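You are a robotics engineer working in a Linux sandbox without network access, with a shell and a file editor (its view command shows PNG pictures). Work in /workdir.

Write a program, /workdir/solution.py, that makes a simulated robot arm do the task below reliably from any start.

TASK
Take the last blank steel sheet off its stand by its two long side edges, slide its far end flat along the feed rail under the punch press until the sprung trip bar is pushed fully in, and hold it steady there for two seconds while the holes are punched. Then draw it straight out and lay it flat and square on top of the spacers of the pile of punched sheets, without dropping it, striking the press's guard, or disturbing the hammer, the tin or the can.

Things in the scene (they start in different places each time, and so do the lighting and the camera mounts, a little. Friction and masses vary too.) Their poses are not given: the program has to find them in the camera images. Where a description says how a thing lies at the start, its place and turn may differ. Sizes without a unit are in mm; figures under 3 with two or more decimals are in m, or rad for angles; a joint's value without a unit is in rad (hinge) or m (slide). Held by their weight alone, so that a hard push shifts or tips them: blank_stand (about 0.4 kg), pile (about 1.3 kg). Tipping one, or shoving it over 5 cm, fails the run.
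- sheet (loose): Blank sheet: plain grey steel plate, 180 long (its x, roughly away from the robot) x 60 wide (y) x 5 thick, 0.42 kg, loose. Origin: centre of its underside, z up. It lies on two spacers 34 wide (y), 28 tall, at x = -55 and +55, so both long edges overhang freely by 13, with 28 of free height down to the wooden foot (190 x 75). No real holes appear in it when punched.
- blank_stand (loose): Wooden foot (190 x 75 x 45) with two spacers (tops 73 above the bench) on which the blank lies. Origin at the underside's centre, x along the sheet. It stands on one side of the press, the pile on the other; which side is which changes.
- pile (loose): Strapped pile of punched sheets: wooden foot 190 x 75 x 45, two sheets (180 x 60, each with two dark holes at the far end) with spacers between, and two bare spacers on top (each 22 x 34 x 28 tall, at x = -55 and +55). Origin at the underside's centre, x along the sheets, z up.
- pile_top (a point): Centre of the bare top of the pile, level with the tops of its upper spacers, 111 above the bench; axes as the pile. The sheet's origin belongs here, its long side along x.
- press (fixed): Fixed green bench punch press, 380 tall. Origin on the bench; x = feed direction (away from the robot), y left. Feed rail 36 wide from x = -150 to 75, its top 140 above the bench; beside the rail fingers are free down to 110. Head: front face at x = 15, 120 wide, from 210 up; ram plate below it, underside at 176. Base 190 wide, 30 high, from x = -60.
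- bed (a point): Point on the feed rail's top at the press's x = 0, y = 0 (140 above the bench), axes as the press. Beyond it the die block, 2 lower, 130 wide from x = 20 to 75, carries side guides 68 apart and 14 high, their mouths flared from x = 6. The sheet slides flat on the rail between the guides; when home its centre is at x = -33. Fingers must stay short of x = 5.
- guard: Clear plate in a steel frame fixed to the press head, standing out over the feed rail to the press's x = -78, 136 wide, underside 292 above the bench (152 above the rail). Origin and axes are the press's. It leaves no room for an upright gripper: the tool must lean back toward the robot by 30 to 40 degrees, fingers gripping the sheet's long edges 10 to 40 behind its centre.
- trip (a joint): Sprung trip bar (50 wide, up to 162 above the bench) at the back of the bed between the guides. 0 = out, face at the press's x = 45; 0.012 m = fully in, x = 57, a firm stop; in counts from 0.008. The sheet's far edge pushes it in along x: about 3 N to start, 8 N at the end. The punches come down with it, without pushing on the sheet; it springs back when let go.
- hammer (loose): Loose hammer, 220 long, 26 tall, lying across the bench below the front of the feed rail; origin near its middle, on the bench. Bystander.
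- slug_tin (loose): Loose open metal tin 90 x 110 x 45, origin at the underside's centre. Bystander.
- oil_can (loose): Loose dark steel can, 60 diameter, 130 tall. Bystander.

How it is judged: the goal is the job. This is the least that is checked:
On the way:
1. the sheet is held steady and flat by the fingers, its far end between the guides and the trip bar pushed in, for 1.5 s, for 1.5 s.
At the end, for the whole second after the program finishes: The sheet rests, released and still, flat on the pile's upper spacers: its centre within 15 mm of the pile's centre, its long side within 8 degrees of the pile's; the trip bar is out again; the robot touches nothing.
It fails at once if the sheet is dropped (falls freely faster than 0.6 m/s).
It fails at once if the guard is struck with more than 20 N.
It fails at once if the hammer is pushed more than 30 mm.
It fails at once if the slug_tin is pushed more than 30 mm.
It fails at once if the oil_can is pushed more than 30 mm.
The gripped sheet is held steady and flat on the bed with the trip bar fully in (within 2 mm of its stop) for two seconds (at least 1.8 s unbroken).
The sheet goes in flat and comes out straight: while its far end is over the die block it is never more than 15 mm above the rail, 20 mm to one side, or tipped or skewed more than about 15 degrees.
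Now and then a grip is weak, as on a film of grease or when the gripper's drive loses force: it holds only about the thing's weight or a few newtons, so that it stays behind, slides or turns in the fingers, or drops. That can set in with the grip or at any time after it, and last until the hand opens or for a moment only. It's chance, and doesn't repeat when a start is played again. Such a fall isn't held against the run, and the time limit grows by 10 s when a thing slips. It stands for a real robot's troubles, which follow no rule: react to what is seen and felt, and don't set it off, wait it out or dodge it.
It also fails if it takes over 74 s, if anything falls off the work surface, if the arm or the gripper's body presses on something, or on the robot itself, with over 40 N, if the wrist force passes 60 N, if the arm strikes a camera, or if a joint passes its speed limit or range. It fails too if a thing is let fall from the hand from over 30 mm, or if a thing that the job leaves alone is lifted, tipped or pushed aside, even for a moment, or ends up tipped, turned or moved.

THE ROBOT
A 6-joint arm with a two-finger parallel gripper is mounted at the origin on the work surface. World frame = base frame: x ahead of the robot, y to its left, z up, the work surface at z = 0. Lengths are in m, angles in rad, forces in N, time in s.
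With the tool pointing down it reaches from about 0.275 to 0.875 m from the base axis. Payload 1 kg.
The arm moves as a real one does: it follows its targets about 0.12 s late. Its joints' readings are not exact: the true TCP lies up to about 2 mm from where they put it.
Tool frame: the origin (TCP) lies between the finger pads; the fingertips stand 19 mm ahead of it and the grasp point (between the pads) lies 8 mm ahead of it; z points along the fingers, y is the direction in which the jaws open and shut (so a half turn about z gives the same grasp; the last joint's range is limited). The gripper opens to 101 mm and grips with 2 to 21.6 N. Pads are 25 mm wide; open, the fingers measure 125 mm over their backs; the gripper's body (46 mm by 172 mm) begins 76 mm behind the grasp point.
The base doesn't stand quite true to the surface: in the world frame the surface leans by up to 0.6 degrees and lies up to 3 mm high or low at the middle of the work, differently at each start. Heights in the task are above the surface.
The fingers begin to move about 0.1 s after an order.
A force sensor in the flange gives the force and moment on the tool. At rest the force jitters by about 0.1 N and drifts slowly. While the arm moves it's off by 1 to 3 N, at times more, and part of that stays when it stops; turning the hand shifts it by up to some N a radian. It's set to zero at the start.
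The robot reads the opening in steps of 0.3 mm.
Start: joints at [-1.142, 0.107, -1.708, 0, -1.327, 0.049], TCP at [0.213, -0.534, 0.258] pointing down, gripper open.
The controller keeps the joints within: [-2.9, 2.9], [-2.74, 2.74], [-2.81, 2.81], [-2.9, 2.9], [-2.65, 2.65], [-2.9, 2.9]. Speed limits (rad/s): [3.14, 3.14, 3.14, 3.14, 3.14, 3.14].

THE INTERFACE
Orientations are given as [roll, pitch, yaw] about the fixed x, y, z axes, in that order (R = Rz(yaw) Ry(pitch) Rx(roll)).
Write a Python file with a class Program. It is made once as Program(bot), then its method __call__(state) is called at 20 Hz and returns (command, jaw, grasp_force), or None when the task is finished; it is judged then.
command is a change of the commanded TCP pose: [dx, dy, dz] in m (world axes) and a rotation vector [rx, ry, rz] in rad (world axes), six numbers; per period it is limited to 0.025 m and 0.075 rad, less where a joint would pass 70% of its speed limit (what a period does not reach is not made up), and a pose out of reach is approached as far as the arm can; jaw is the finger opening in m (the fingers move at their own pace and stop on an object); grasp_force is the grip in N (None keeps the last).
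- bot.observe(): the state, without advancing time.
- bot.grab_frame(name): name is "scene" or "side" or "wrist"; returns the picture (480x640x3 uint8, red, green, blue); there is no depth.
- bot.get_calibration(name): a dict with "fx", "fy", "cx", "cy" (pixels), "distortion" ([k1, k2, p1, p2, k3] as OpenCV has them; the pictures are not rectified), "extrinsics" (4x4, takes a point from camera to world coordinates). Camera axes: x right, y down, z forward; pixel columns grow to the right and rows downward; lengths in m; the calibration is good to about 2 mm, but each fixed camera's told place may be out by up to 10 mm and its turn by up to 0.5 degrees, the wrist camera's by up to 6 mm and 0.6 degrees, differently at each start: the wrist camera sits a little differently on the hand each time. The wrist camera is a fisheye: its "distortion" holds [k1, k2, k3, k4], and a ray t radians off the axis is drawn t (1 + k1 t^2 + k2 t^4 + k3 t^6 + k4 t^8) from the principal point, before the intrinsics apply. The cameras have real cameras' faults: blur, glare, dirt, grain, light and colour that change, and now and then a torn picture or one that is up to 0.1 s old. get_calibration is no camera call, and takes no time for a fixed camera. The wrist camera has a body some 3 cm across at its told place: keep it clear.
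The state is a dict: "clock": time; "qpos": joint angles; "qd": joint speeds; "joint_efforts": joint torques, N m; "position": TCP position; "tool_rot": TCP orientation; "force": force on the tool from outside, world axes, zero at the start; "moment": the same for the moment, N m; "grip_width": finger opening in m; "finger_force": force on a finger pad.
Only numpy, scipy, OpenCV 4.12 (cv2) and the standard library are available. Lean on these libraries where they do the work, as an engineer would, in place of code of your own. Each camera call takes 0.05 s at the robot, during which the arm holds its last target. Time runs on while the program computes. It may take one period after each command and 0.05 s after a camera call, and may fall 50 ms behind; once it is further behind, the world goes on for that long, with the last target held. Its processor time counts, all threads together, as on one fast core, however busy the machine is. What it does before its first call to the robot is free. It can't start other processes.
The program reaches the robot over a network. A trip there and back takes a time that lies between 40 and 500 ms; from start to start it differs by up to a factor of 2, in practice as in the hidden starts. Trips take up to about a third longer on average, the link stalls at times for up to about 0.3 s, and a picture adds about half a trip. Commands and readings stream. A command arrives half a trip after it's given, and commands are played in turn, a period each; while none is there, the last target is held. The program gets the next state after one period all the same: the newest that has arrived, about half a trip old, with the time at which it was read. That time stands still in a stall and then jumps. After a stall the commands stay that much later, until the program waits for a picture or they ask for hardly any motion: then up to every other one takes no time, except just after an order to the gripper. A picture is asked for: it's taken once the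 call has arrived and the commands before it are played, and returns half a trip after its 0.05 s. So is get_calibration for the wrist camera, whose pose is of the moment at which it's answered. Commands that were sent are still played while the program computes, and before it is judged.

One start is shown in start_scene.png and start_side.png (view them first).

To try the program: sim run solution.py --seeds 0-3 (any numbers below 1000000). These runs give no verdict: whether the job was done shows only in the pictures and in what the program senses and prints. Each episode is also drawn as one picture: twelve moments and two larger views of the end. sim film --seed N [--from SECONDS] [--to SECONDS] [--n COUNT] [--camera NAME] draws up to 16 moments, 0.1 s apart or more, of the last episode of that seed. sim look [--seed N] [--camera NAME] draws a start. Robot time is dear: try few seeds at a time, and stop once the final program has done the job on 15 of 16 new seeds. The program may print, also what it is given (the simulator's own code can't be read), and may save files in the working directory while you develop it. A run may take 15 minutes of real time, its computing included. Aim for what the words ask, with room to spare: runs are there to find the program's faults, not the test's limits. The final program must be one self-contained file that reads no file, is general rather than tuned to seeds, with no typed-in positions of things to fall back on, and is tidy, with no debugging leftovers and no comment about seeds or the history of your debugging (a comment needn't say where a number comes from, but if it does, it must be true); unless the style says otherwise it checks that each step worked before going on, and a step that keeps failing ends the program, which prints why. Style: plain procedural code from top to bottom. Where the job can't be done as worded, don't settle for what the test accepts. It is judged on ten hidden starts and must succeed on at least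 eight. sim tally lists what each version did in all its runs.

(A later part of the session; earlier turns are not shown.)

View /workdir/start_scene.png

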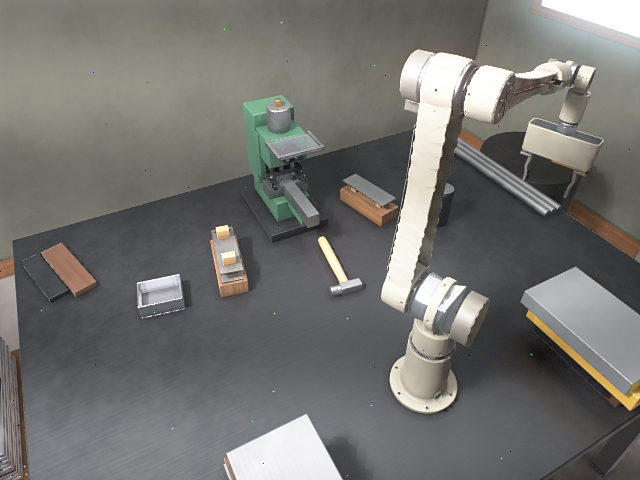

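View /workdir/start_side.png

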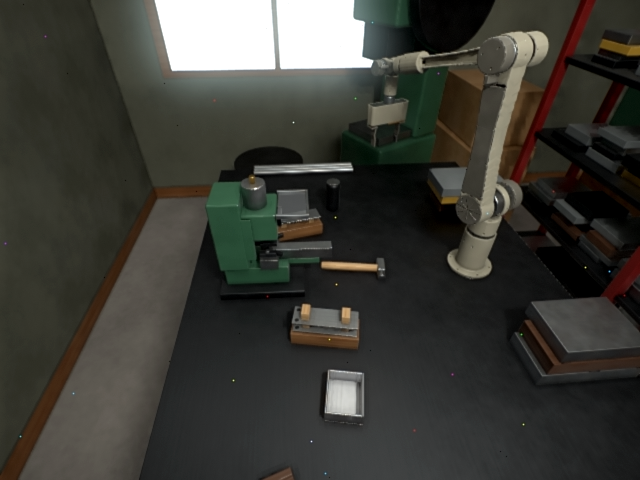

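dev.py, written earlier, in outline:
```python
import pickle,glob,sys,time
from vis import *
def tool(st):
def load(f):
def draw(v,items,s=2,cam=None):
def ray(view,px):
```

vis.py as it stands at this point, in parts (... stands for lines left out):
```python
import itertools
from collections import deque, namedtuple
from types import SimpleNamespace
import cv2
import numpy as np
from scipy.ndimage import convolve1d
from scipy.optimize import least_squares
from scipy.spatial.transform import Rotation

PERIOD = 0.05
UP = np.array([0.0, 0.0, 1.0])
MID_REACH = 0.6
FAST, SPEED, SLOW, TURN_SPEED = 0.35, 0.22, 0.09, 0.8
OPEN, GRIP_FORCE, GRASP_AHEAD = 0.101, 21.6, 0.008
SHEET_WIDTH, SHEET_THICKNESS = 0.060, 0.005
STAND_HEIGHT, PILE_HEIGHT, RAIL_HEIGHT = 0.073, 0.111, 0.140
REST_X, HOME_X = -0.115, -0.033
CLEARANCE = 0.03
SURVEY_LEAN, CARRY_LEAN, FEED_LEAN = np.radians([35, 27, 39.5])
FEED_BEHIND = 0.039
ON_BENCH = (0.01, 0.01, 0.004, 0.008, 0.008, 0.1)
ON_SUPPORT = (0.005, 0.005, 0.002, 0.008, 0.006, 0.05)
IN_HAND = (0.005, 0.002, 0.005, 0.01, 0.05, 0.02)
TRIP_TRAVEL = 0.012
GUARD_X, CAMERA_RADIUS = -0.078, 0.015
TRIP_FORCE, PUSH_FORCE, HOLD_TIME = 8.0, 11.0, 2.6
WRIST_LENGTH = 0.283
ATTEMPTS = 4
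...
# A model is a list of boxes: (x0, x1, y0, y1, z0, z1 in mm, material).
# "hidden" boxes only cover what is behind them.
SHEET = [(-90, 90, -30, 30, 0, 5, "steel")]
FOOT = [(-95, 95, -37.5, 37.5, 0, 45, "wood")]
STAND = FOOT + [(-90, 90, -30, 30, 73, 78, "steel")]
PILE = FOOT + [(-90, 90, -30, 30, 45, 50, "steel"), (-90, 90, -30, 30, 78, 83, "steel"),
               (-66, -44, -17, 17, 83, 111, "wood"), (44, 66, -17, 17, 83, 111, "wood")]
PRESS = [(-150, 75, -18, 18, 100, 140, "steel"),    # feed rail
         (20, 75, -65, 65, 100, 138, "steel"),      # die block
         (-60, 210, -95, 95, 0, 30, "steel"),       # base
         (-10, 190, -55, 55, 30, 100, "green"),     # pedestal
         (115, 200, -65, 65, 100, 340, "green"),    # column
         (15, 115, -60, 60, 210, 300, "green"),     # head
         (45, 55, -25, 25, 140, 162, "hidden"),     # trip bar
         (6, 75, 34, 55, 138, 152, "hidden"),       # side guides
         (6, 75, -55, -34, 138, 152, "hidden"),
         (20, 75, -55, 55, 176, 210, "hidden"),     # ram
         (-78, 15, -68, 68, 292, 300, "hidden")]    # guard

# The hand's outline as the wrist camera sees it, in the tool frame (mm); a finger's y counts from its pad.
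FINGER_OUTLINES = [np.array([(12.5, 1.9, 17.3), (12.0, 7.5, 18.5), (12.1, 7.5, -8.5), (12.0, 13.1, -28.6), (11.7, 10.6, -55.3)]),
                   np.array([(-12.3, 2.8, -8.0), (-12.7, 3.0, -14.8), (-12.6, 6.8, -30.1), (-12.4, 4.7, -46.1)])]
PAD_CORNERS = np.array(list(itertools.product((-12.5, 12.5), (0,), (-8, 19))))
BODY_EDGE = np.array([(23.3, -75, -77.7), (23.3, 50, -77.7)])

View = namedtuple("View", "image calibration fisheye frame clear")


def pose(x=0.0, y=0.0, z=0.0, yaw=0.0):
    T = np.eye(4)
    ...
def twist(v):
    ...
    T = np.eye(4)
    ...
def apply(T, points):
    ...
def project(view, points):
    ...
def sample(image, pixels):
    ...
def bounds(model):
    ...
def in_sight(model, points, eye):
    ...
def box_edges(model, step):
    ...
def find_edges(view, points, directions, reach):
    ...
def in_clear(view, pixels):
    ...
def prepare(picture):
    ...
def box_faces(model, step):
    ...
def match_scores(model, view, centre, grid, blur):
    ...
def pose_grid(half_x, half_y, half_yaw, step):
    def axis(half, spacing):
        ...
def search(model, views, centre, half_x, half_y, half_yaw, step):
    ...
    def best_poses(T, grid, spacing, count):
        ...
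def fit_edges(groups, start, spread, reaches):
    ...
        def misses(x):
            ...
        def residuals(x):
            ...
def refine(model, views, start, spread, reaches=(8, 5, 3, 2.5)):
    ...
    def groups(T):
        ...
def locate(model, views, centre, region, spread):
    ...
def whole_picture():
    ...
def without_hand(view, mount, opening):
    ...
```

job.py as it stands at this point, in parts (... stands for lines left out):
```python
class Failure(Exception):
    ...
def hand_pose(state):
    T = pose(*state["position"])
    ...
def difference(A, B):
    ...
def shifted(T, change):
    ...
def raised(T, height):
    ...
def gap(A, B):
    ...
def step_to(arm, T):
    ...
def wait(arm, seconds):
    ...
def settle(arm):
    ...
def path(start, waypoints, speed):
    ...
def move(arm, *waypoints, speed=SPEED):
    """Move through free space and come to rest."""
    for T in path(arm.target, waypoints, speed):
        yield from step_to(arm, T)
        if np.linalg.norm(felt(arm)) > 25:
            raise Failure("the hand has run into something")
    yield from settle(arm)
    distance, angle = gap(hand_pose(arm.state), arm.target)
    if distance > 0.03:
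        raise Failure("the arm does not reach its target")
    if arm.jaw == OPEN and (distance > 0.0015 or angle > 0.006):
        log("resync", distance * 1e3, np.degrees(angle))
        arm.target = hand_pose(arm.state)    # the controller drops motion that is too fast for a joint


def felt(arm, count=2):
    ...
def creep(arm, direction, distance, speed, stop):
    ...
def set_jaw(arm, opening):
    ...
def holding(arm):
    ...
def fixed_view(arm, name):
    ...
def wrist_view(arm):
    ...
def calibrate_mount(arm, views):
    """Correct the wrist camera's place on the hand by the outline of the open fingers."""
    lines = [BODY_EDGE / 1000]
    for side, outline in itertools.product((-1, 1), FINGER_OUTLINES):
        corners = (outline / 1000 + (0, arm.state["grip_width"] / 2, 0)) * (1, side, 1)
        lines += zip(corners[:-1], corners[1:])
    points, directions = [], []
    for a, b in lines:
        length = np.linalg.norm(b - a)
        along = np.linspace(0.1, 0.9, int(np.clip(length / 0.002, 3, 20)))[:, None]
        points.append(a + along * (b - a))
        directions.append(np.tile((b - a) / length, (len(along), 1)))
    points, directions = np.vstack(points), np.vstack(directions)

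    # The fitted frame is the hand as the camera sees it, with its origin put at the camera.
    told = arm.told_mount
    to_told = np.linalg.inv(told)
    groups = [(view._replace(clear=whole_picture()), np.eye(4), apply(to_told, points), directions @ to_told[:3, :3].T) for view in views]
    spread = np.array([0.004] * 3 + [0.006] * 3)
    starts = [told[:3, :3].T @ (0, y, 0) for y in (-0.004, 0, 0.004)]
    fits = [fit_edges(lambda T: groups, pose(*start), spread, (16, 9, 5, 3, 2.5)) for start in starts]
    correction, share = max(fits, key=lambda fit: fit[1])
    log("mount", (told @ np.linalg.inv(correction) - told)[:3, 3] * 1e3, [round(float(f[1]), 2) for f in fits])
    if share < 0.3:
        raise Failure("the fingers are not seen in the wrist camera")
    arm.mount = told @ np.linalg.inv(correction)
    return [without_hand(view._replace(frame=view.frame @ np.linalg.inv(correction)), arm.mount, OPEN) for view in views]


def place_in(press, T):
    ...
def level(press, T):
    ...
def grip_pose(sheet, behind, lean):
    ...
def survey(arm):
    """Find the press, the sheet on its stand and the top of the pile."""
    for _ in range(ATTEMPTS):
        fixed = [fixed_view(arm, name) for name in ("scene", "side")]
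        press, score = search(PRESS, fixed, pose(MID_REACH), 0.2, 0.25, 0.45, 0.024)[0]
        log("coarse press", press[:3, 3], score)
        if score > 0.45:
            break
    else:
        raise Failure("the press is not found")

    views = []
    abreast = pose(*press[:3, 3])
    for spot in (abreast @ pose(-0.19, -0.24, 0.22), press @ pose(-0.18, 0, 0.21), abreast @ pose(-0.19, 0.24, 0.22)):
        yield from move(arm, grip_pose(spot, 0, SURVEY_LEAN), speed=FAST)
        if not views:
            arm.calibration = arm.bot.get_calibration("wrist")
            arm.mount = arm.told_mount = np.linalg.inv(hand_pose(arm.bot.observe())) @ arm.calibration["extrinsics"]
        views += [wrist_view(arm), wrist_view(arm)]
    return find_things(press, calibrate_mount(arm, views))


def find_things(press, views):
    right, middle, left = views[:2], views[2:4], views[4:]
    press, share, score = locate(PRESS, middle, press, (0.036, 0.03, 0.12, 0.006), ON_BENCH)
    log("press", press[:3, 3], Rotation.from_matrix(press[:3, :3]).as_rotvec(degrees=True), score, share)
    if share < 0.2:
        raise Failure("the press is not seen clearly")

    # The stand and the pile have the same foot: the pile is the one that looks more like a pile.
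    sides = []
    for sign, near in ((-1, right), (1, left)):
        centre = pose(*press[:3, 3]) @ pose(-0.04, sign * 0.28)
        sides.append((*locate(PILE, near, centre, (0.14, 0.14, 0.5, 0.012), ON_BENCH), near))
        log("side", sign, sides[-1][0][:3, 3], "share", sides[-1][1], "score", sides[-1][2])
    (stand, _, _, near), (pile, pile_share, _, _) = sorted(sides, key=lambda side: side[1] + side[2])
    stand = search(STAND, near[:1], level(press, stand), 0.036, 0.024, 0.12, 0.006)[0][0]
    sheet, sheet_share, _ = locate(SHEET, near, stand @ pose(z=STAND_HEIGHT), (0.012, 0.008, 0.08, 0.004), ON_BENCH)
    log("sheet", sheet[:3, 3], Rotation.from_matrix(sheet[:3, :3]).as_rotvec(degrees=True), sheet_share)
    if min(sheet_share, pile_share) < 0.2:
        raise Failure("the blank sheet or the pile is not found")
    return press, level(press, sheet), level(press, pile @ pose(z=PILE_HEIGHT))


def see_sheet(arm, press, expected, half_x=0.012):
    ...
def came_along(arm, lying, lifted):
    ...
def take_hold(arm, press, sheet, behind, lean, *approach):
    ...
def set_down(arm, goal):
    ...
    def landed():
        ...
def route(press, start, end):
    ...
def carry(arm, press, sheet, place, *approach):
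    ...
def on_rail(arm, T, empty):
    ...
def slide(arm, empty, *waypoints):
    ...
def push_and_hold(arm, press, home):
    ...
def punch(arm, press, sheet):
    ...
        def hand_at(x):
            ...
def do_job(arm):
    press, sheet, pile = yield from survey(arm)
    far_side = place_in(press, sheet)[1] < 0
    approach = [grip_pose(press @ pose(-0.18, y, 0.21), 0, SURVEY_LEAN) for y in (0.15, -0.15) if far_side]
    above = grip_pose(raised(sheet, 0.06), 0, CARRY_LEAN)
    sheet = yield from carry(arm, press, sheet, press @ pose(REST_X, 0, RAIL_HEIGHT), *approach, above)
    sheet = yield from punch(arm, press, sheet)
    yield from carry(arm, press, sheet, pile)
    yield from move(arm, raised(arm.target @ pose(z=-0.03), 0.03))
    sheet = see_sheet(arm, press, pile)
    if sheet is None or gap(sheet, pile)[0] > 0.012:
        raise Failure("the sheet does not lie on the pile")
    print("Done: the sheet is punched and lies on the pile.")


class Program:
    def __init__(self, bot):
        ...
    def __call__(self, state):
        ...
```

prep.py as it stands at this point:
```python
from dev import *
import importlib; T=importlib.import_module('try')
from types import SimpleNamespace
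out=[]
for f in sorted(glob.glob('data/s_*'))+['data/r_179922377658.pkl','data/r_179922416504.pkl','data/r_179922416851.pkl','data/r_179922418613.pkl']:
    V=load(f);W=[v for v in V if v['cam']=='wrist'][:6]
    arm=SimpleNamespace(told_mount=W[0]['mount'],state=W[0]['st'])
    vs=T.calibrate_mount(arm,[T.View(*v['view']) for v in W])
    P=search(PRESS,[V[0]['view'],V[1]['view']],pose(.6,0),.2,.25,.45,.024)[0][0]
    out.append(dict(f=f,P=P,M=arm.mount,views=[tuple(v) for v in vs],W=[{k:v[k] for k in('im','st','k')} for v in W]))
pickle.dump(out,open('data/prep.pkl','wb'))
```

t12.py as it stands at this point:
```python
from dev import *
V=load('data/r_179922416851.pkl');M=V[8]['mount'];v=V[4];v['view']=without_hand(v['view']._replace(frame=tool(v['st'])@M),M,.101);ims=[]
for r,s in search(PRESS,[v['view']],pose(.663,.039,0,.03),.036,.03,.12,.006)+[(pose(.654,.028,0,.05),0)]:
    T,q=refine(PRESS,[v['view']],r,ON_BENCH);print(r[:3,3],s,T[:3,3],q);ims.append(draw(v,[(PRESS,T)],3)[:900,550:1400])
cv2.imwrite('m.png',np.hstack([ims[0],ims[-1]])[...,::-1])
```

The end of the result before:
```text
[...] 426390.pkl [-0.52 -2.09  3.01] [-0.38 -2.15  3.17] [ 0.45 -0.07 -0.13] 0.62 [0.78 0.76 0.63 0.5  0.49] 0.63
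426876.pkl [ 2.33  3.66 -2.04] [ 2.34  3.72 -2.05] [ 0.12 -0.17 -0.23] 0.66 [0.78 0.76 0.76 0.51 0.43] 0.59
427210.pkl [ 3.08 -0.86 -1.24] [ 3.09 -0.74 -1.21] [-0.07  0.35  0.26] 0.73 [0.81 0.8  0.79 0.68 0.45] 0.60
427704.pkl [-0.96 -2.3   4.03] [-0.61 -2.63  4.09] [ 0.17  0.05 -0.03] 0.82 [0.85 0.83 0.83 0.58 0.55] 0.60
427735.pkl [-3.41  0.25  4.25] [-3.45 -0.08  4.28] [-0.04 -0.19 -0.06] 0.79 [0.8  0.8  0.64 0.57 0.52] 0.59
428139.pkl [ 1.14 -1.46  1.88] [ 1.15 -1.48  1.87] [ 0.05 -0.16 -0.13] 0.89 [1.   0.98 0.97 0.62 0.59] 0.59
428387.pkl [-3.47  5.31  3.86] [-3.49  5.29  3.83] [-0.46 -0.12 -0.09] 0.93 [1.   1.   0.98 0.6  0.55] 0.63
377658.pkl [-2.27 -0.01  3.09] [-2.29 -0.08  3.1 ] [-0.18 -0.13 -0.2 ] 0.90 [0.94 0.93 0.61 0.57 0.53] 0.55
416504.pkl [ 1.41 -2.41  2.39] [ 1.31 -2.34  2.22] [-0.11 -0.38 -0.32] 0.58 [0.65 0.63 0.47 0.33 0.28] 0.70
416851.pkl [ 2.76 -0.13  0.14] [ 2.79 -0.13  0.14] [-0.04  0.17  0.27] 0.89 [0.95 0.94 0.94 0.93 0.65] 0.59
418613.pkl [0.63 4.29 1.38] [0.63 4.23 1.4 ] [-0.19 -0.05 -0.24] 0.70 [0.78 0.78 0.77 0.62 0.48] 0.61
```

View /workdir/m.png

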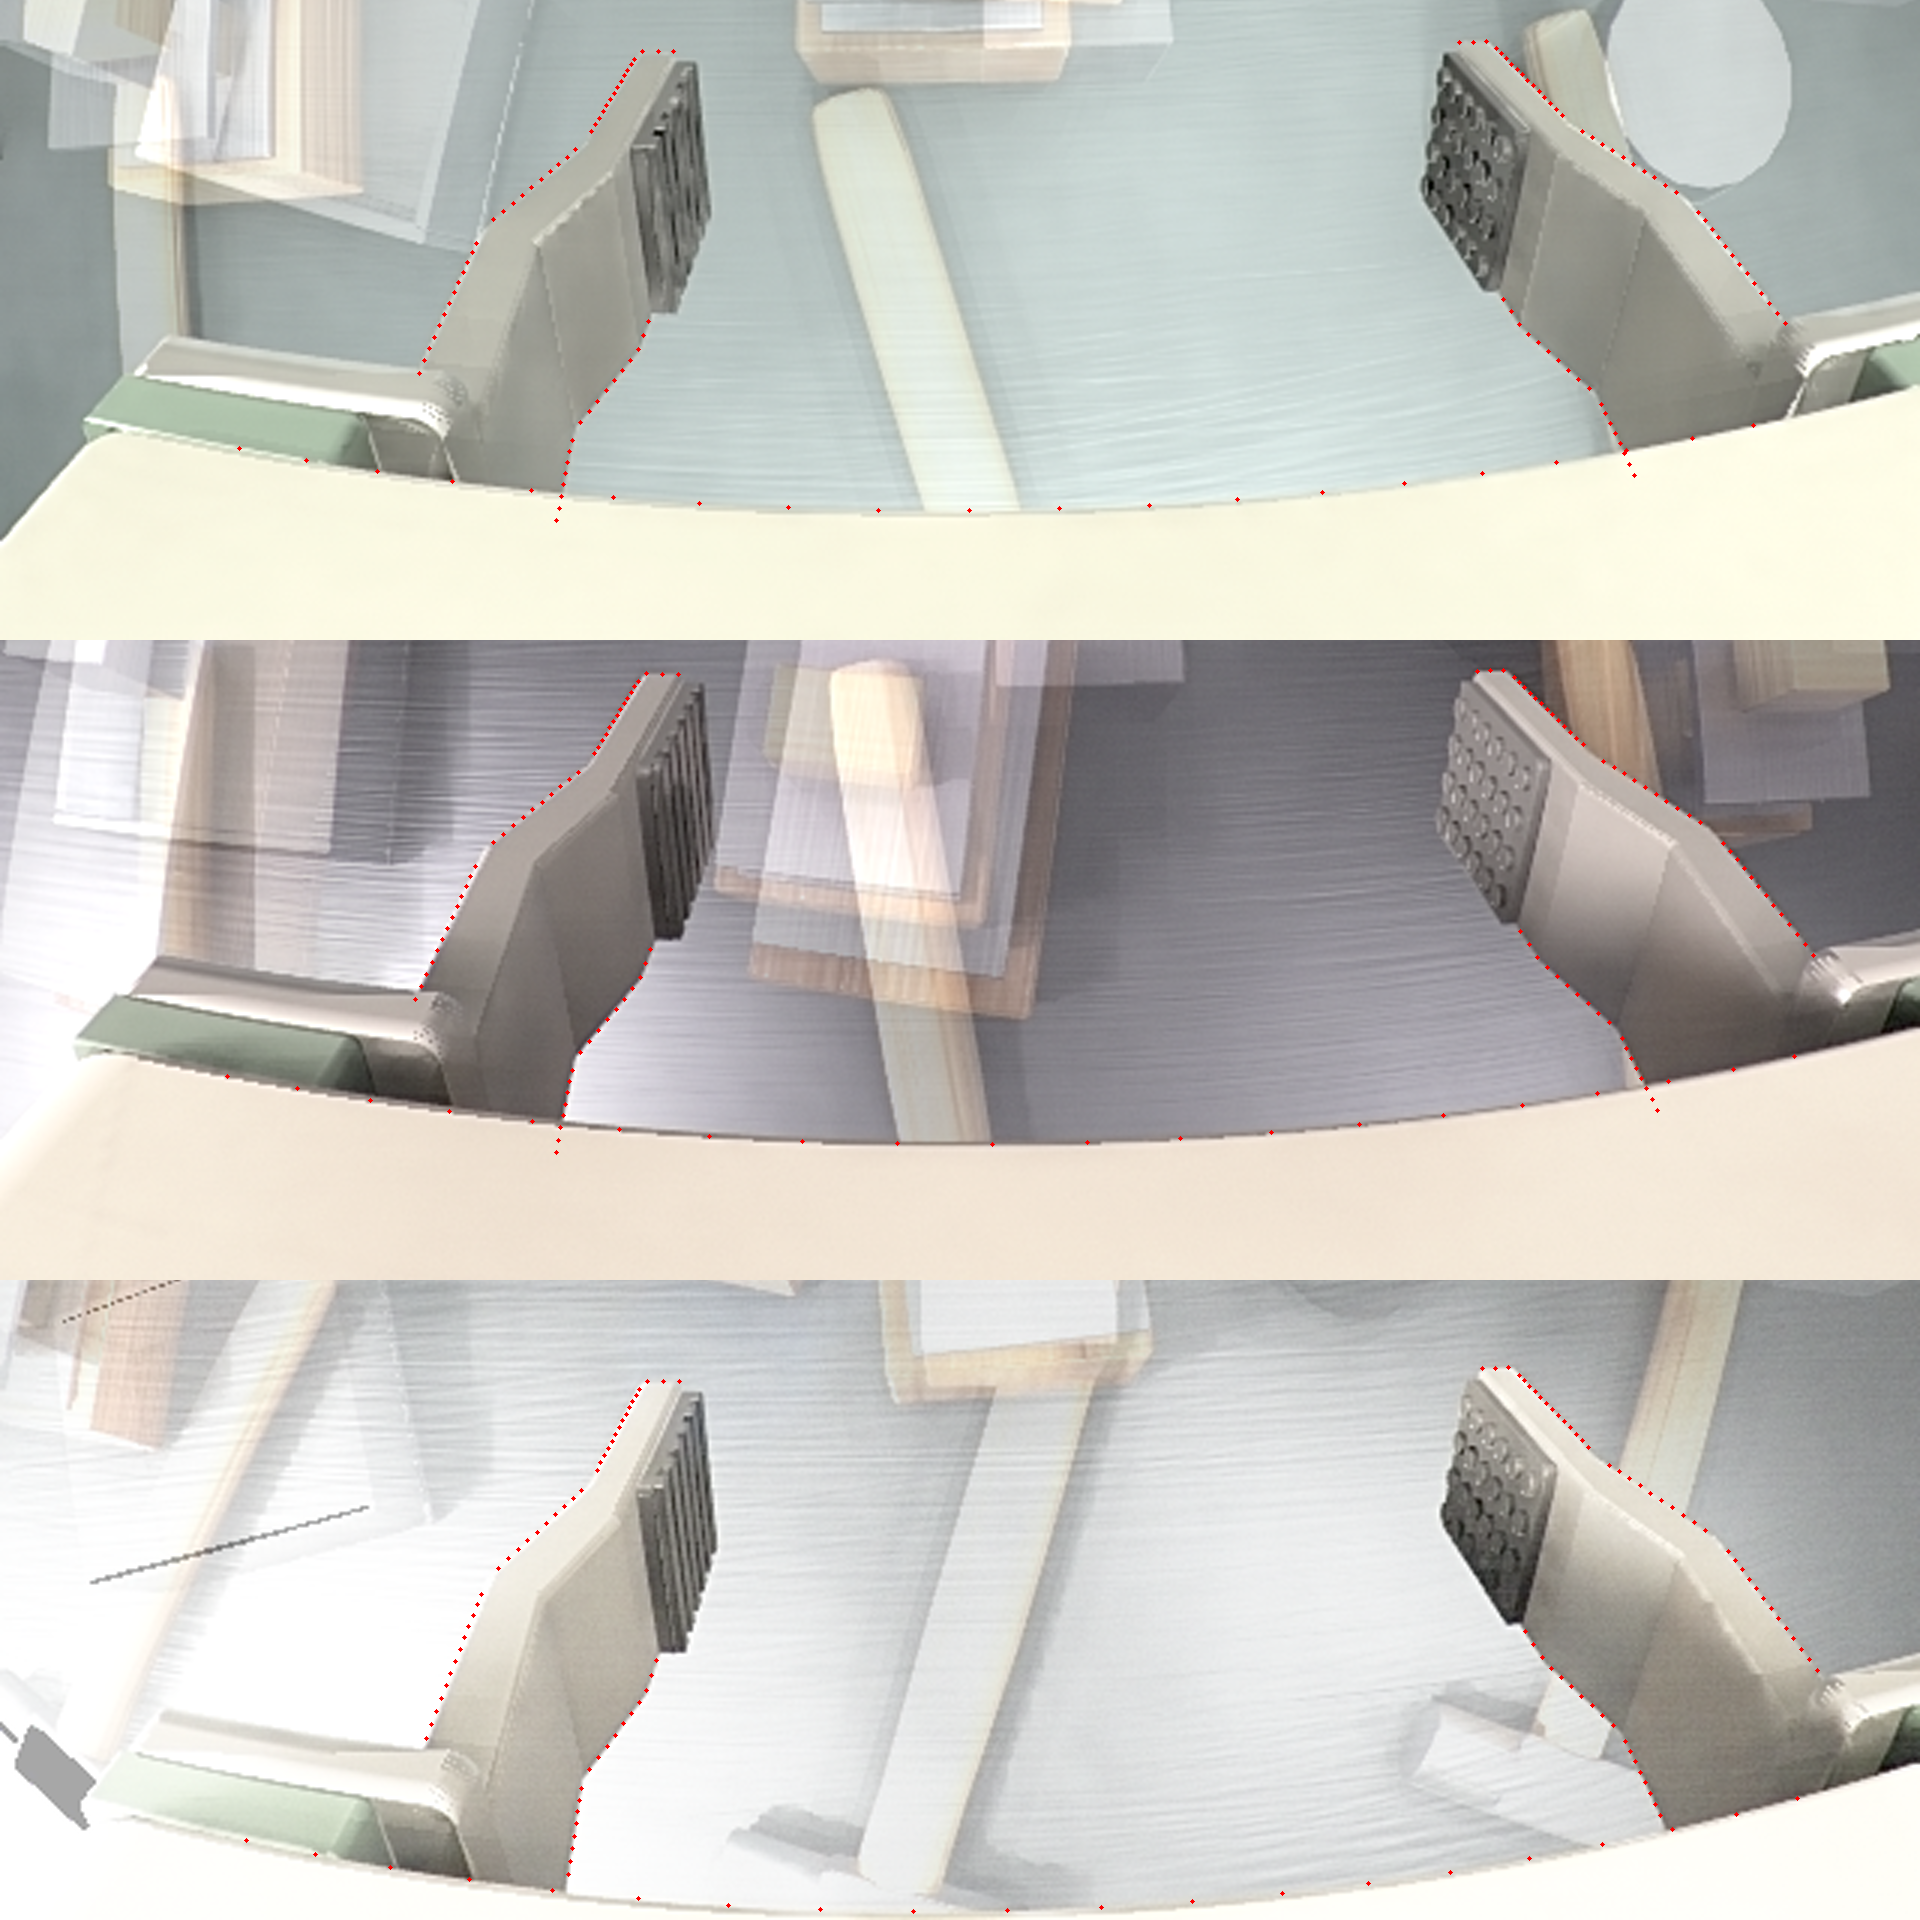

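```bash
cd /workdir; cat > t16.py <<'E'
from dev import *
np.set_printoptions(precision=1)
DD=pickle.load(open('data/prep.pkl','rb'));Ps=pickle.load(open('data/press.pkl','rb'))
D=DD[14];v=View(*D['views'][2]);C=np.linalg.inv(Ps[14])@v.frame
def b(px,z): return onplane(v,(np.array(px)-(300,0)+.5)/3-.5,z,C)*1e3
print(b([(1178,120),(1590,126)],.176));
for z in(.186,.188,.19):print(b([(1176,86),(1594,96)],z))
print('trip',b([(1268,157),(1466,158)],.14));print('guide',b([(1156,175),(1230,175),(1148,232),(1186,240),(1508,175),(1590,182),(1610,232),(1578,243)],.152))
ims=[]
EX=[(22,75,-50,50,176,188,'steel')]
for k in (0,6,14,15):
    D=DD[k];v=View(*D['views'][2]);ims.append(draw(dict(im=D['W'][2]['im'],view=v),[(PRESS,Ps[k])],4)[:900,900:1850])
cv2.imwrite('m.png',np.vstack([np.hstack(ims[:2]),np.hstack(ims[2:])])[...,::-1])
E
python3 t16.py
```

View /workdir/m.png

```text
[[ 22.6  44.6 176. ]
 [ 22.3 -46.5 176. ]]
[[ 23.2  44.4 186. ]
 [ 22.  -45.4 186. ]]
[[ 21.1  44.3 188. ]
 [ 19.8 -44.6 188. ]]
[[ 19.   44.1 190. ]
 [ 17.7 -43.8 190. ]]
trip [[ 44.3  24.6 140. ]
 [ 44.4 -25.3 140. ]]
guide [[ 28.   51.3 152. ]
 [ 27.2  33.9 152. ]
 [ 10.   52.7 152. ]
 [  7.1  44.  152. ]
 [ 27.7 -32.1 152. ]
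 [ 26.7 -52.2 152. ]
 [ 10.8 -54.5 152. ]
 [  6.8 -46.  152. ]]
```

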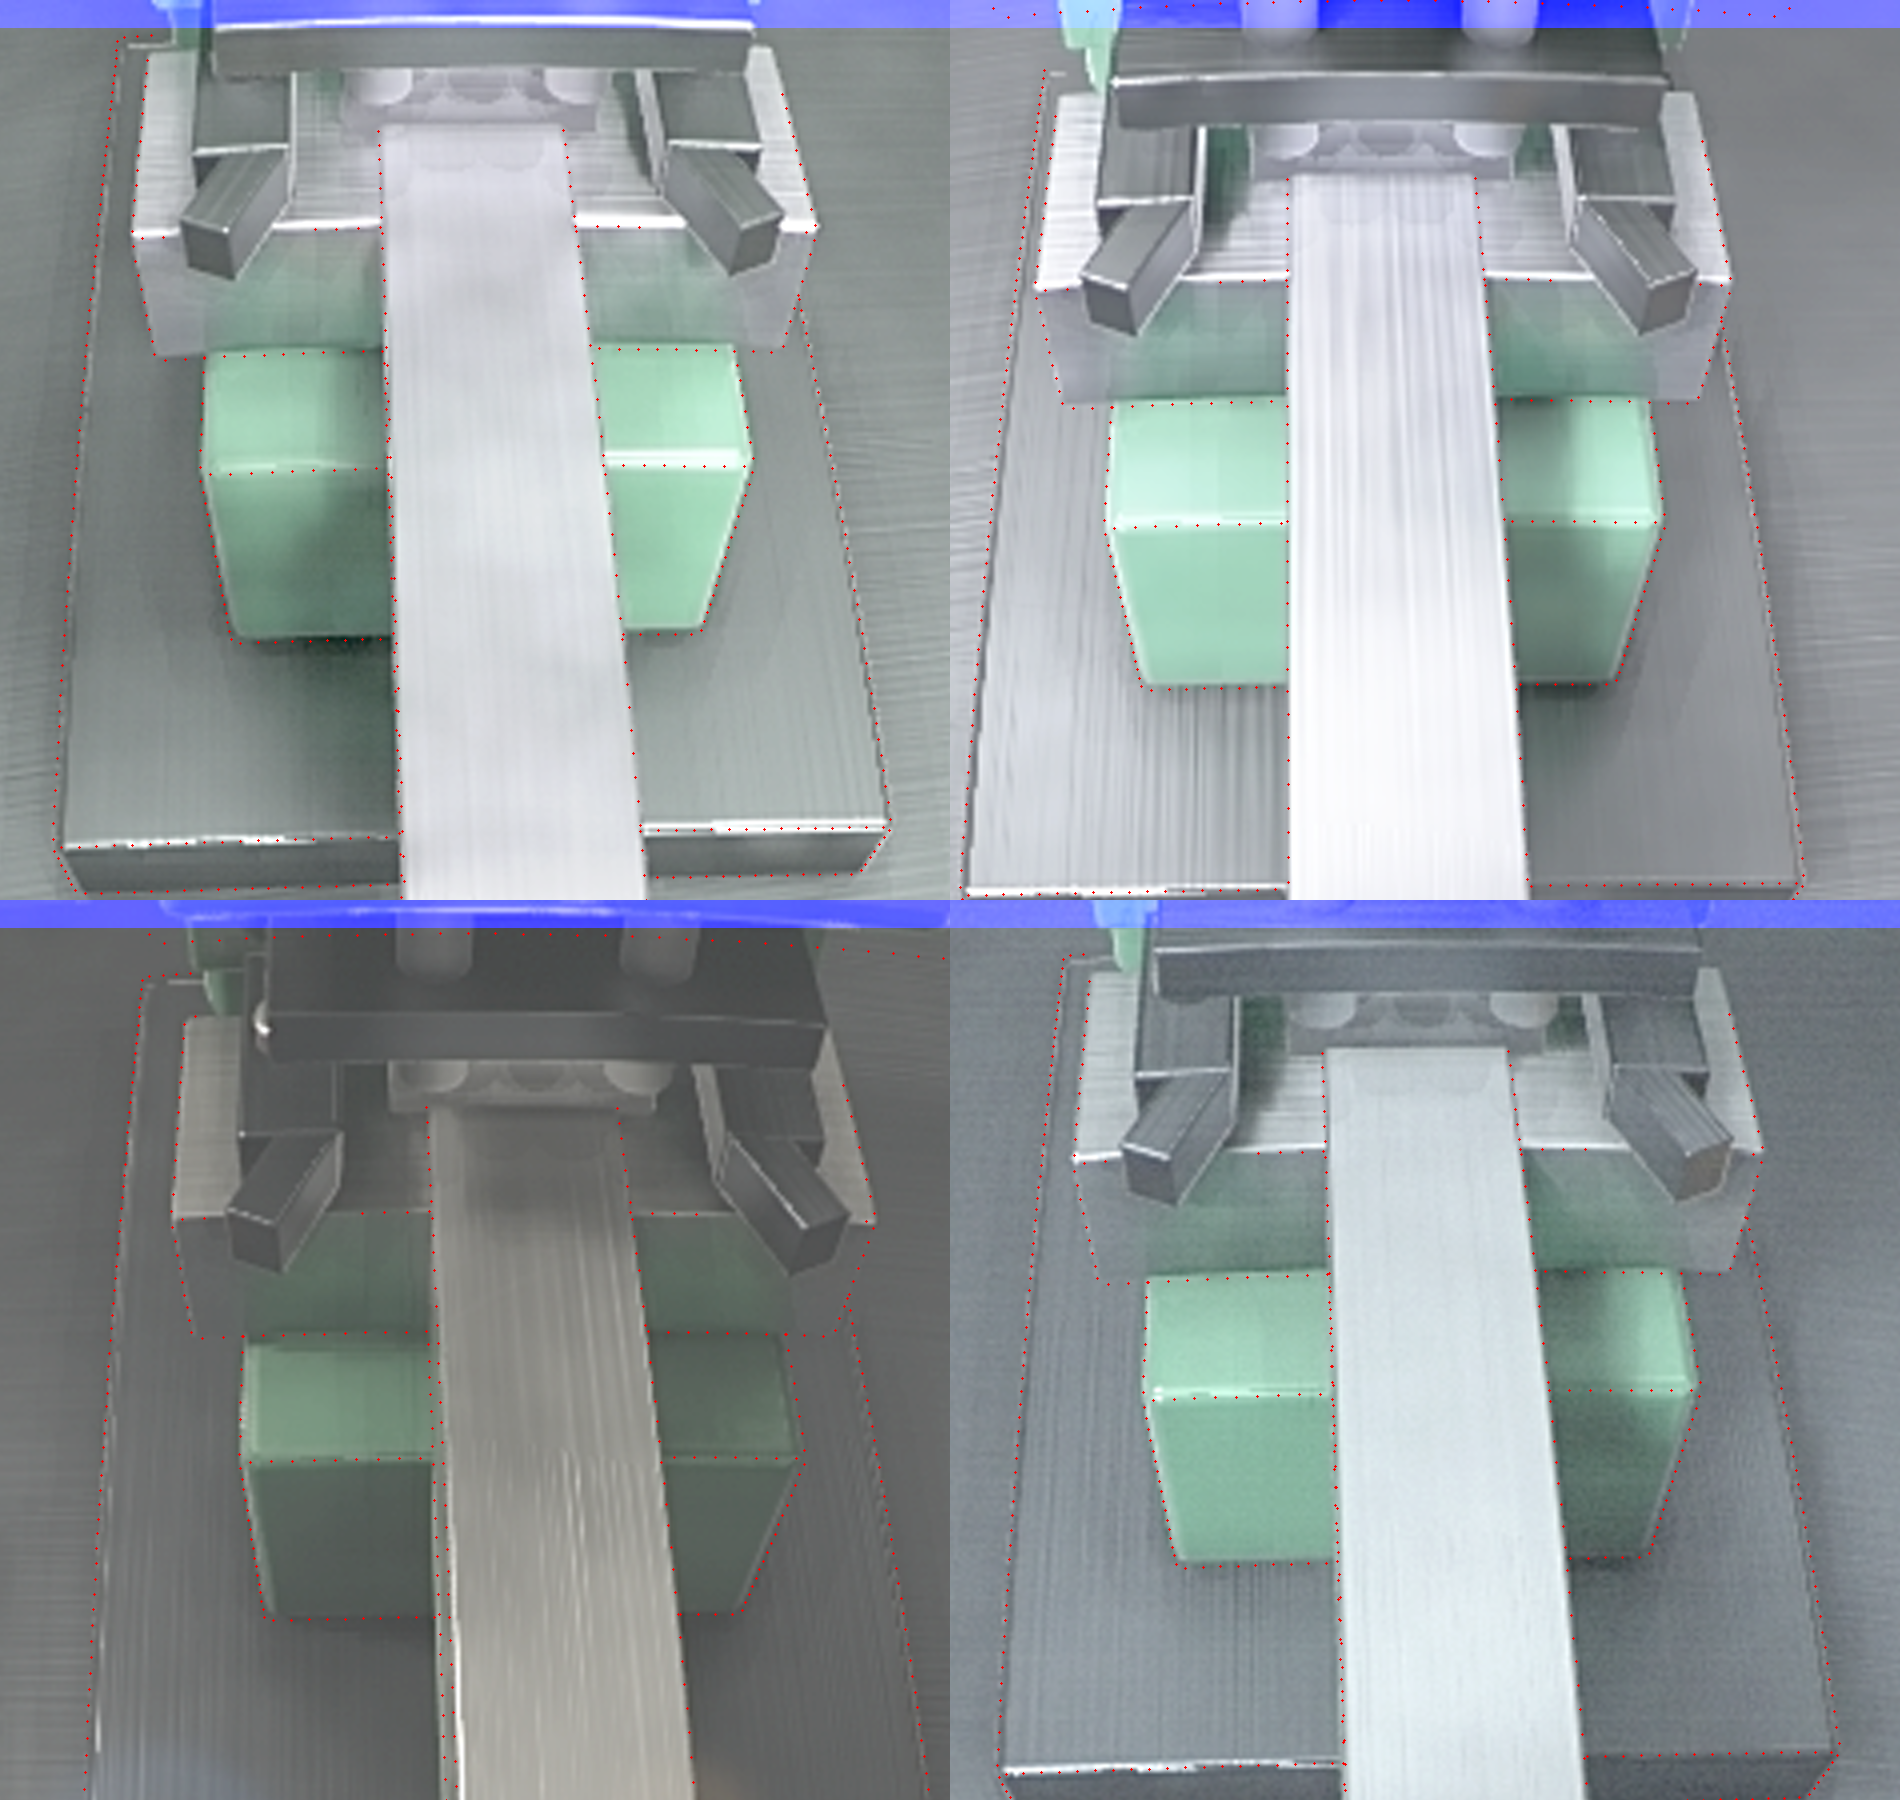

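```bash
cd /workdir; python3 - <<'E'
s=open('vis.py').read()
a=s.index("PRESS = [");b=s.index("# The hand's outline")
s=s[:a]+'''PRESS = [(-150, 75, -18, 18, 100, 140, "steel"),        # feed rail
         (20, 75, -65, 65, 100, 138, "steel"),          # die block
         (45, 55, -25, 25, 140, 162, "steel"),          # trip bar
         (28, 75, 34, 52, 138, 152, "steel"),           # side guides and their mouths
         (28, 75, -52, -34, 138, 152, "steel"),
         (6, 27, 35, 55, 138, 152, "hidden"),
         (6, 27, -55, -35, 138, 152, "hidden"),
         (23, 75, -45, 45, 176, 186, "steel"),          # ram plate
         (-59.3, 209, -94.3, 94.3, 0, 29.5, "steel"),   # base
         (-9.3, 190, -54.3, 54.3, 30, 100, "green"),    # pedestal
         (115, 200, -65, 65, 100, 340, "green"),        # column
         (15, 115, -60, 60, 210, 300, "green"),         # head
         (-78, 15, -68, 68, 292, 300, "hidden")]        # guard

'''+s[b:]
s=s.replace("OPEN, GRIP_FORCE, GRASP_AHEAD = 0.101,","WIDE, OPEN, GRIP_FORCE, GRASP_AHEAD = 0.101, 0.085,")
open('vis.py','w').write(s)
s=open('job.py').read()
a=s.index("    groups = [(view._replace");b=s.index("    log(\"mount\"")
s=s[:a]+'''    stack = views[0]._replace(image=np.dstack([view.image for view in views[::2]]), clear=whole_picture())
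    groups = [(stack, np.eye(4), apply(to_told, points), directions @ to_told[:3, :3].T)]
    fits = [fit_edges(lambda T: groups, pose(*to_told[:3, :3] @ start), ON_HAND, (14, 7, 3))
            for start in itertools.product((-0.004, 0, 0.004), repeat=3)]
    correction, share = fit_edges(lambda T: groups, max(fits, key=lambda fit: fit[1])[0], ON_HAND, (3, 2.5))
'''+s[b:]
s=s.replace("[round(float(f[1]), 2) for f in fits])","share)").replace("arm.mount, OPEN) for view","arm.mount, WIDE) for view")
s=s.replace("if arm.jaw == OPEN and","if arm.jaw >= OPEN and").replace("jaw=OPEN,","jaw=WIDE,")
s=s.replace('''    press, share, score = locate(PRESS, middle, press, (0.036, 0.03, 0.12, 0.006), ON_BENCH)
''','''    # The press has many parallel cross edges, so every place along the rail gets its own try.
    rough, score = search(PRESS, middle[:1], press, 0.012, 0.03, 0.12, 0.006)[0]
    rough = refine(PRESS, middle[:1], rough, ON_BENCH)[0]
    fits = [refine(PRESS, middle[:1], rough @ pose(place_in(rough, press)[0] + x), ON_BENCH, (5, 3))
            for x in np.linspace(-0.024, 0.024, 13)]
    log([round(float(f[1]), 2) for f in fits])
    press, share = refine(PRESS, middle, max(fits, key=lambda fit: fit[1])[0], ON_BENCH, (3, 2.5))
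''')
s=s.replace('''    abreast = pose(*press[:3, 3])
    for spot in (abreast @ pose(-0.19, -0.24, 0.22), press @ pose(-0.18, 0, 0.21), abreast @ pose(-0.19, 0.24, 0.22)):''','''    abreast = pose(min(press[0, 3], MID_REACH) - 0.19, press[1, 3] / 2, 0.22)
    for spot in (abreast @ pose(y=-0.26), press @ pose(-0.18, 0, 0.21), abreast @ pose(y=0.26)):''')
s=s.replace("centre = pose(*press[:3, 3]) @ pose(-0.04, sign * 0.28)","centre = pose(near[0].frame[0, 3] + 0.18, near[0].frame[1, 3], press[2, 3])").replace("(0.14, 0.14, 0.5, 0.012)","(0.14, 0.13, 0.5, 0.012)")
s=s.replace("    for sign, near in ((-1, right), (1, left)):","    for near in (right, left):").replace('log("side", sign,','log("side",')
s=s.replace("    press, sheet, pile = yield from survey(arm)\n","    press, sheet, pile = yield from survey(arm)\n    arm.jaw = OPEN\n")
open('job.py','w').write(s)
s=open('vis.py').read()
s=s.replace("IN_HAND =","ON_HAND = (0.004, 0.004, 0.004, 0.006, 0.006, 0.006)\nIN_HAND =")
open('vis.py','w').write(s)
E
cat vis.py job.py rec.py > try.py
cat > t17.py <<'E'
from dev import *
import importlib; T=importlib.import_module('try')
from types import SimpleNamespace
for f in sorted(glob.glob('data/s_*'))+['data/r_179922377658.pkl','data/r_179922416504.pkl','data/r_179922416851.pkl','data/r_179922418613.pkl']:
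    V=load(f);W=[v for v in V if v['cam']=='wrist'][:6];t=time.process_time()
    arm=SimpleNamespace(told_mount=W[0]['mount'],state=W[0]['st'])
    P,s=search(PRESS,[V[0]['view'],V[1]['view']],pose(.6,0),.2,.25,.45,.024)[0];print(f,P[:3,3],s)
    vs=T.calibrate_mount(arm,[T.View(*v['view']) for v in W])
    try: T.find_things(P,vs)
    except T.Failure as e: print('FAIL',e)
    print('time %.1f'%(time.process_time()-t))
E
python3 t17.py | cut -c1-130
cat try.py > exp.py; cat >> exp.py <<'E'
def push_and_hold(arm, press, home):
    feed = press[:3, 0]
    advance = (arm.target - home)[:3, 3] @ feed
    home = raised(home, (hand_pose(arm.state) - pose(*feed * advance) @ home)[2, 3])
    free, trim = felt(arm, 4), 0.0
    plan=None; i=0; pf=0
    while i<330:
        i+=1
        f=felt(arm,3)-free; push=-f@feed
        depth = difference(home, hand_pose(arm.state))[:3] @ feed
        if plan is None:
            advance+= (0.012 if advance<-0.003 else 0.001)*PERIOD
            if push>13 or advance>0.003 or np.abs(arm.state['qd']).max()>0.12 and advance>-0.002: plan=i
        elif i-plan>15:
            advance-=0.0005*PERIOD
            if i-plan>110: break
        pf+=0.25*(np.clip(push,0,10)-pf)
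        trim=np.clip(trim+1e-4*f[2],-0.01,0.015); give=trim+0.0006*pf
        if i%3==0: print('%.2f adv %.2f depth %.2f push %.1f Fz %.1f give %.2f qd %.3f'%(arm.state['clock'],advance*1e3,depth*1e3,push,f[2],np.degrees(give),np.abs(arm.state['qd']).max()))
        bent = pose(z=-WRIST_LENGTH) @ twist(np.r_[0, 0, 0, 0, give, 0]) @ pose(z=WRIST_LENGTH)
        yield from step_to(arm, pose(*feed * advance) @ home @ bent)
    raise Failure('exp')
E
sim run exp.py --seeds 2
```

```text
data/s_179922424851.pkl [ 0.659 -0.03   0.   ] 0.5782792866230011
0.00 mount [-2.6   -0.091 -3.416] 0.624
0.00 [0.29, 0.34, 0.39, 0.38, 0.62, 0.61, 0.6, 0.42, 0.45, 0.41, 0.31, 0.34, 0.31]
0.00 press [ 0.654 -0.034  0.   ] [-0.892 -0.202 -5.876] 0.564 0.586
0.00 side [ 0.666 -0.28  -0.   ] share 0.235 score 0.46
0.00 side [0.612 0.235 0.002] share 0.537 score 0.742
0.00 sheet [ 0.654 -0.276  0.073] [-0.904 -0.072 -2.059] 0.611
time 2.9
data/s_179922424954.pkl [ 0.627 -0.014  0.   ] 0.6510608792304993
0.00 mount [-5.029 -1.652 -0.924] 0.829
0.00 [0.27, 0.26, 0.25, 0.4, 0.41, 0.54, 0.54, 0.57, 0.41, 0.41, 0.42, 0.33, 0.34]
0.00 press [ 0.627 -0.019 -0.004] [-0.107 -0.082 -2.779] 0.537 0.533
0.00 side [ 0.525 -0.217 -0.005] share 0.499 score 0.698
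0.00 side [ 0.458  0.25  -0.005] share 0.326 score 0.43
0.00 sheet [0.505 0.25  0.074] [-0.146 -0.075 -7.941] 0.95
time 2.8
data/s_179922425139.pkl [0.582 0.071 0.   ] 0.5306834727525711
0.00 mount [-2.129  2.551  2.015] 0.867
0.00 [0.29, 0.39, 0.36, 0.37, 0.24, 0.64, 0.65, 0.63, 0.42, 0.44, 0.37, 0.35, 0.28]
0.00 press [0.581 0.071 0.001] [-0.003 -0.997 -3.727] 0.535 0.598
0.00 side [ 0.516 -0.032 -0.002] share 0.229 score 0.423
0.00 side [0.528 0.349 0.001] share 0.597 score 0.476
0.00 sheet [ 0.468 -0.047  0.07 ] [ 0.027 -0.969 -8.913] 0.367
time 2.8
data/s_179922425234.pkl [0.606 0.039 0.   ] 0.5861976444721222
0.00 mount [-1.842 -1.982  4.952] 0.769
0.00 [0.35, 0.33, 0.31, 0.36, 0.37, 0.62, 0.61, 0.58, 0.56, 0.39, 0.36, 0.32, 0.32]
0.00 press [0.607 0.033 0.001] [-0.952  0.02  -1.19 ] 0.538 0.583
0.00 side [ 0.562 -0.259 -0.   ] share 0.547 score 0.543
0.00 side [0.622 0.295 0.005] share 0.262 score 0.448
0.00 sheet [0.61  0.295 0.078] [-0.93   0.029  0.96 ] 0.676
time 2.8
data/s_179922426366.pkl [ 0.602 -0.066  0.   ] 0.5864353477954865
0.00 mount [0.151 2.683 1.995] 0.76
0.00 [0.33, 0.35, 0.39, 0.63, 0.63, 0.58, 0.44, 0.42, 0.31, 0.31, 0.33, 0.32, 0.34]
0.00 press [ 0.594 -0.058 -0.003] [-1.188 -0.287 -5.761] 0.528 0.593
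0.00 side [ 0.497 -0.295 -0.   ] share 0.658 score 0.621
0.00 side [ 0.561  0.225 -0.008] share 0.303 score 0.454
0.00 sheet [0.554 0.225 0.071] [-1.172 -0.239  8.98 ] 0.79
time 2.9
data/s_179922426390.pkl [ 0.711 -0.053  0.   ] 0.587909609079361
0.00 mount [-0.689 -2.185  2.976] 0.666
0.00 [0.28, 0.28, 0.3, 0.3, 0.53, 0.52, 0.52, 0.31, 0.36, 0.41, 0.31, 0.31, 0.23]
0.00 press [ 0.708 -0.061 -0.004] [-0.537  0.252  5.23 ] 0.53 0.484
0.00 side [ 0.517 -0.272 -0.002] share 0.563 score 0.649
0.00 side [0.537 0.215 0.01 ] share 0.208 score 0.548
0.00 sheet [0.553 0.243 0.078] [-0.506  0.3    4.164] 0.722
time 2.7
data/s_179922426876.pkl [ 0.636 -0.039  0.   ] 0.5527841150760651
0.00 mount [ 2.34   3.611 -1.9  ] 0.641
0.00 [0.37, 0.39, 0.39, 0.66, 0.65, 0.63, 0.33, 0.44, 0.4, 0.26, 0.28, 0.29, 0.35]
0.00 press [ 0.628 -0.04  -0.002] [-1.143  0.123 -4.722] 0.553 0.6
0.00 side [ 0.539 -0.281  0.002] share 0.245 score 0.475
0.00 side [0.612 0.292 0.001] share 0.544 score 0.713
0.00 sheet [ 0.526 -0.294  0.074] [-1.134  0.159 -0.633] 0.618
time 2.8
data/s_179922427210.pkl [ 0.675 -0.087  0.   ] 0.5754297971725464
0.00 mount [ 3.126 -0.886 -1.096] 0.744
0.00 [0.39, 0.38, 0.63, 0.61, 0.58, 0.39, 0.41, 0.41, 0.29, 0.34, 0.37, 0.36, 0.34]
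0.00 press [ 0.665 -0.091 -0.004] [-0.981 -0.542 -0.219] 0.566 0.628
0.00 side [ 0.509 -0.361 -0.003] share 0.638 score 0.727
0.00 side [ 0.504  0.238 -0.009] share 0.339 score 0.488
0.00 sheet [0.504 0.237 0.068] [-0.993 -0.51   8.512] 0.975
time 2.8
data/s_179922427704.pkl [0.671 0.018 0.   ] 0.6612833738327026
0.00 mount [-0.937 -2.34   4.172] 0.825
0.00 [0.28, 0.31, 0.25, 0.31, 0.32, 0.61, 0.62, 0.63, 0.59, 0.39, 0.38, 0.36, 0.32]
0.00 press [ 0.674  0.021 -0.002] [-0.598 -0.344 -3.236] 0.535 0.597
0.00 side [ 0.617 -0.31  -0.007] share 0.272 score 0.519
0.00 side [0.517 0.253 0.002] share 0.675 score 0.772
0.00 sheet [ 0.61  -0.306  0.07 ] [ -0.641  -0.353 -12.99 ] 0.81
time 2.8
data/s_179922427735.pkl [0.618 0.07  0.   ] 0.5624783337116241
0.00 mount [-3.423  0.165  4.398] 0.783
0.00 [0.29, 0.28, 0.3, 0.32, 0.47, 0.59, 0.63, 0.64, 0.38, 0.4, 0.38, 0.31, 0.31]
0.00 press [0.618 0.072 0.001] [-0.891 -1.038 -5.097] 0.553 0.599
0.00 side [ 0.531 -0.298  0.003] share 0.471 score 0.689
0.00 side [0.63  0.266 0.003] share 0.343 score 0.483
0.00 sheet [0.618 0.268 0.075] [-0.85  -0.913 -8.553] 0.787
time 2.8
data/s_179922428139.pkl [0.611 0.042 0.   ] 0.5511364042758942
0.00 mount [ 1.168 -1.518  2.013] 0.892
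0.00 [0.29, 0.28, 0.27, 0.34, 0.29, 0.53, 0.52, 0.49, 0.39, 0.42, 0.36, 0.32, 0.29]
0.00 press [ 0.614  0.028 -0.002] [-0.233 -1.277  6.618] 0.51 0.486
0.00 side [ 0.478 -0.06  -0.003] share 0.256 score 0.423
0.00 side [ 0.653  0.265 -0.003] share 0.33 score 0.435
0.00 sheet [ 0.442 -0.045  0.069] [  0.072  -1.305 -19.84 ] 0.344
time 2.7
data/s_179922428387.pkl [0.607 0.002 0.   ] 0.5315935015678406
0.00 mount [-3.451  5.264  4.002] 0.932
0.00 [0.33, 0.36, 0.29, 0.22, 0.29, 0.28, 0.34, 0.51, 0.57, 0.57, 0.57, 0.4, 0.37]
0.00 press [ 0.616 -0.012 -0.005] [-0.479 -0.764 -6.35 ] 0.528 0.531
0.00 side [ 0.548 -0.259 -0.008] share 0.543 score 0.538
0.00 side [ 0.56   0.236 -0.014] share 0.351 score 0.443
0.00 sheet [0.553 0.239 0.071] [-0.467 -0.976 -7.977] 0.825
time 2.8
data/r_179922377658.pkl [0.619 0.076 0.   ] 0.6558533012866974
0.00 mount [-2.25  -0.071  3.227] 0.9
0.00 [0.25, 0.29, 0.3, 0.37, 0.37, 0.61, 0.62, 0.62, 0.44, 0.45, 0.45, 0.31, 0.32]
0.00 press [ 0.621  0.067 -0.001] [-0.956 -0.963 -4.019] 0.562 0.576
0.00 side [ 0.562 -0.017 -0.002] share 0.219 score 0.414
0.00 side [ 0.542  0.325 -0.001] share 0.603 score 0.757
0.00 sheet [0.538 0.006 0.07 ] [ -0.667  -1.217 -35.985] 0.129
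FAIL the blank sheet or the pile is not found
time 2.8
data/r_179922416504.pkl [ 0.612 -0.039  0.   ] 0.5815196931362152
0.00 mount [ 1.441 -2.448  2.527] 0.585
0.00 [0.33, 0.27, 0.31, 0.29, 0.35, 0.39, 0.28, 0.57, 0.57, 0.58, 0.39, 0.39, 0.36]
0.00 press [ 0.62  -0.032  0.002] [-0.297 -0.549 -6.9  ] 0.543 0.539
0.00 side [ 0.576 -0.275 -0.001] share 0.492 score 0.437
0.00 side [ 0.606  0.265 -0.001] share 0.178 score 0.468
0.00 sheet [0.607 0.284 0.08 ] [  0.065  -0.652 -11.89 ] 0.487
time 2.9
data/r_179922416851.pkl [0.663 0.039 0.   ] 0.635409951210022
0.00 mount [ 2.781 -0.179  0.278] 0.887
0.00 [0.26, 0.25, 0.56, 0.56, 0.56, 0.34, 0.41, 0.42, 0.26, 0.24, 0.29, 0.3, 0.29]
0.00 press [ 0.654  0.029 -0.002] [ 0.171 -0.558  3.062] 0.497 0.533
0.00 side [ 0.617 -0.228 -0.003] share 0.446 score 0.693
0.00 side [ 0.61   0.232 -0.006] share 0.33 score 0.513
0.00 sheet [0.605 0.233 0.074] [ 0.073 -0.645  3.986] 0.945
time 2.8
data/r_179922418613.pkl [0.576 0.06  0.   ] 0.646611899137497
0.00 mount [0.641 4.205 1.531] 0.698
0.00 [0.26, 0.29, 0.32, 0.34, 0.4, 0.38, 0.54, 0.55, 0.52, 0.42, 0.42, 0.37, 0.31]
0.00 press [ 0.58   0.052 -0.002] [-0.769  0.08   7.923] 0.539 0.492
0.00 side [ 0.479 -0.121 -0.002] share 0.208 score 0.445
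0.00 side [0.503 0.279 0.   ] share 0.677 score 0.771
0.00 sheet [ 0.468 -0.076  0.071] [ -0.671  -0.075 -12.504] 0.135
FAIL the blank sheet or the pile is not found
time 3.0
seed 2: ran (14.84 s, 1.11 s of it while the program computed)
  peaks (forces smoothed over 0.04 s; joint_speed as a share of its limit): {'wrist_N': 6.46, 'joint_speed': 0.52}
  printed:
    0.00 coarse press [0.663 0.039 0.   ] 0.626
    3.15 resync 9.347 0.77
    6.68 mount [ 2.813 -0.154  0.262] 0.873
    6.68 [0.27, 0.29, 0.56, 0.55, 0.56, 0.33, 0.42, 0.42, 0.33, 0.29, 0.26, 0.26, 0.3]
    6.68 press [ 0.654  0.029 -0.001] [ 0.177 -0.749  3.094] 0.495 0.536
    6.68 side [ 0.615 -0.227 -0.002] share 0.597 score 0.724
    6.68 side [ 0.627  0.227 -0.024] share 0.245 score 0.496
    6.68 sheet [0.616 0.226 0.052] [ 0.151 -0.817  4.061] 0.333
    10.08 see [-1.503 -0.735  0.069 -0.166 -0.17  -4.442] 0.712 0.733
    11.08 grip 0.074 21.599 [0.003 1.595 0.873]
    11.78 grip 0.075 21.599 [-0.426  2.296 -0.655]
    12.48 grip 0.074 21.6 [-0.361  1.336  0.722]
    13.18 grip 0.074 21.601 [-1.045  1.947  0.213]
    Stopped: the fingers do not close on the sheet's edges.
    saved data/r_179922449739.pkl
seed 2 drawn, picture: /workdir/pics/film_25_2.png
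1 run
```

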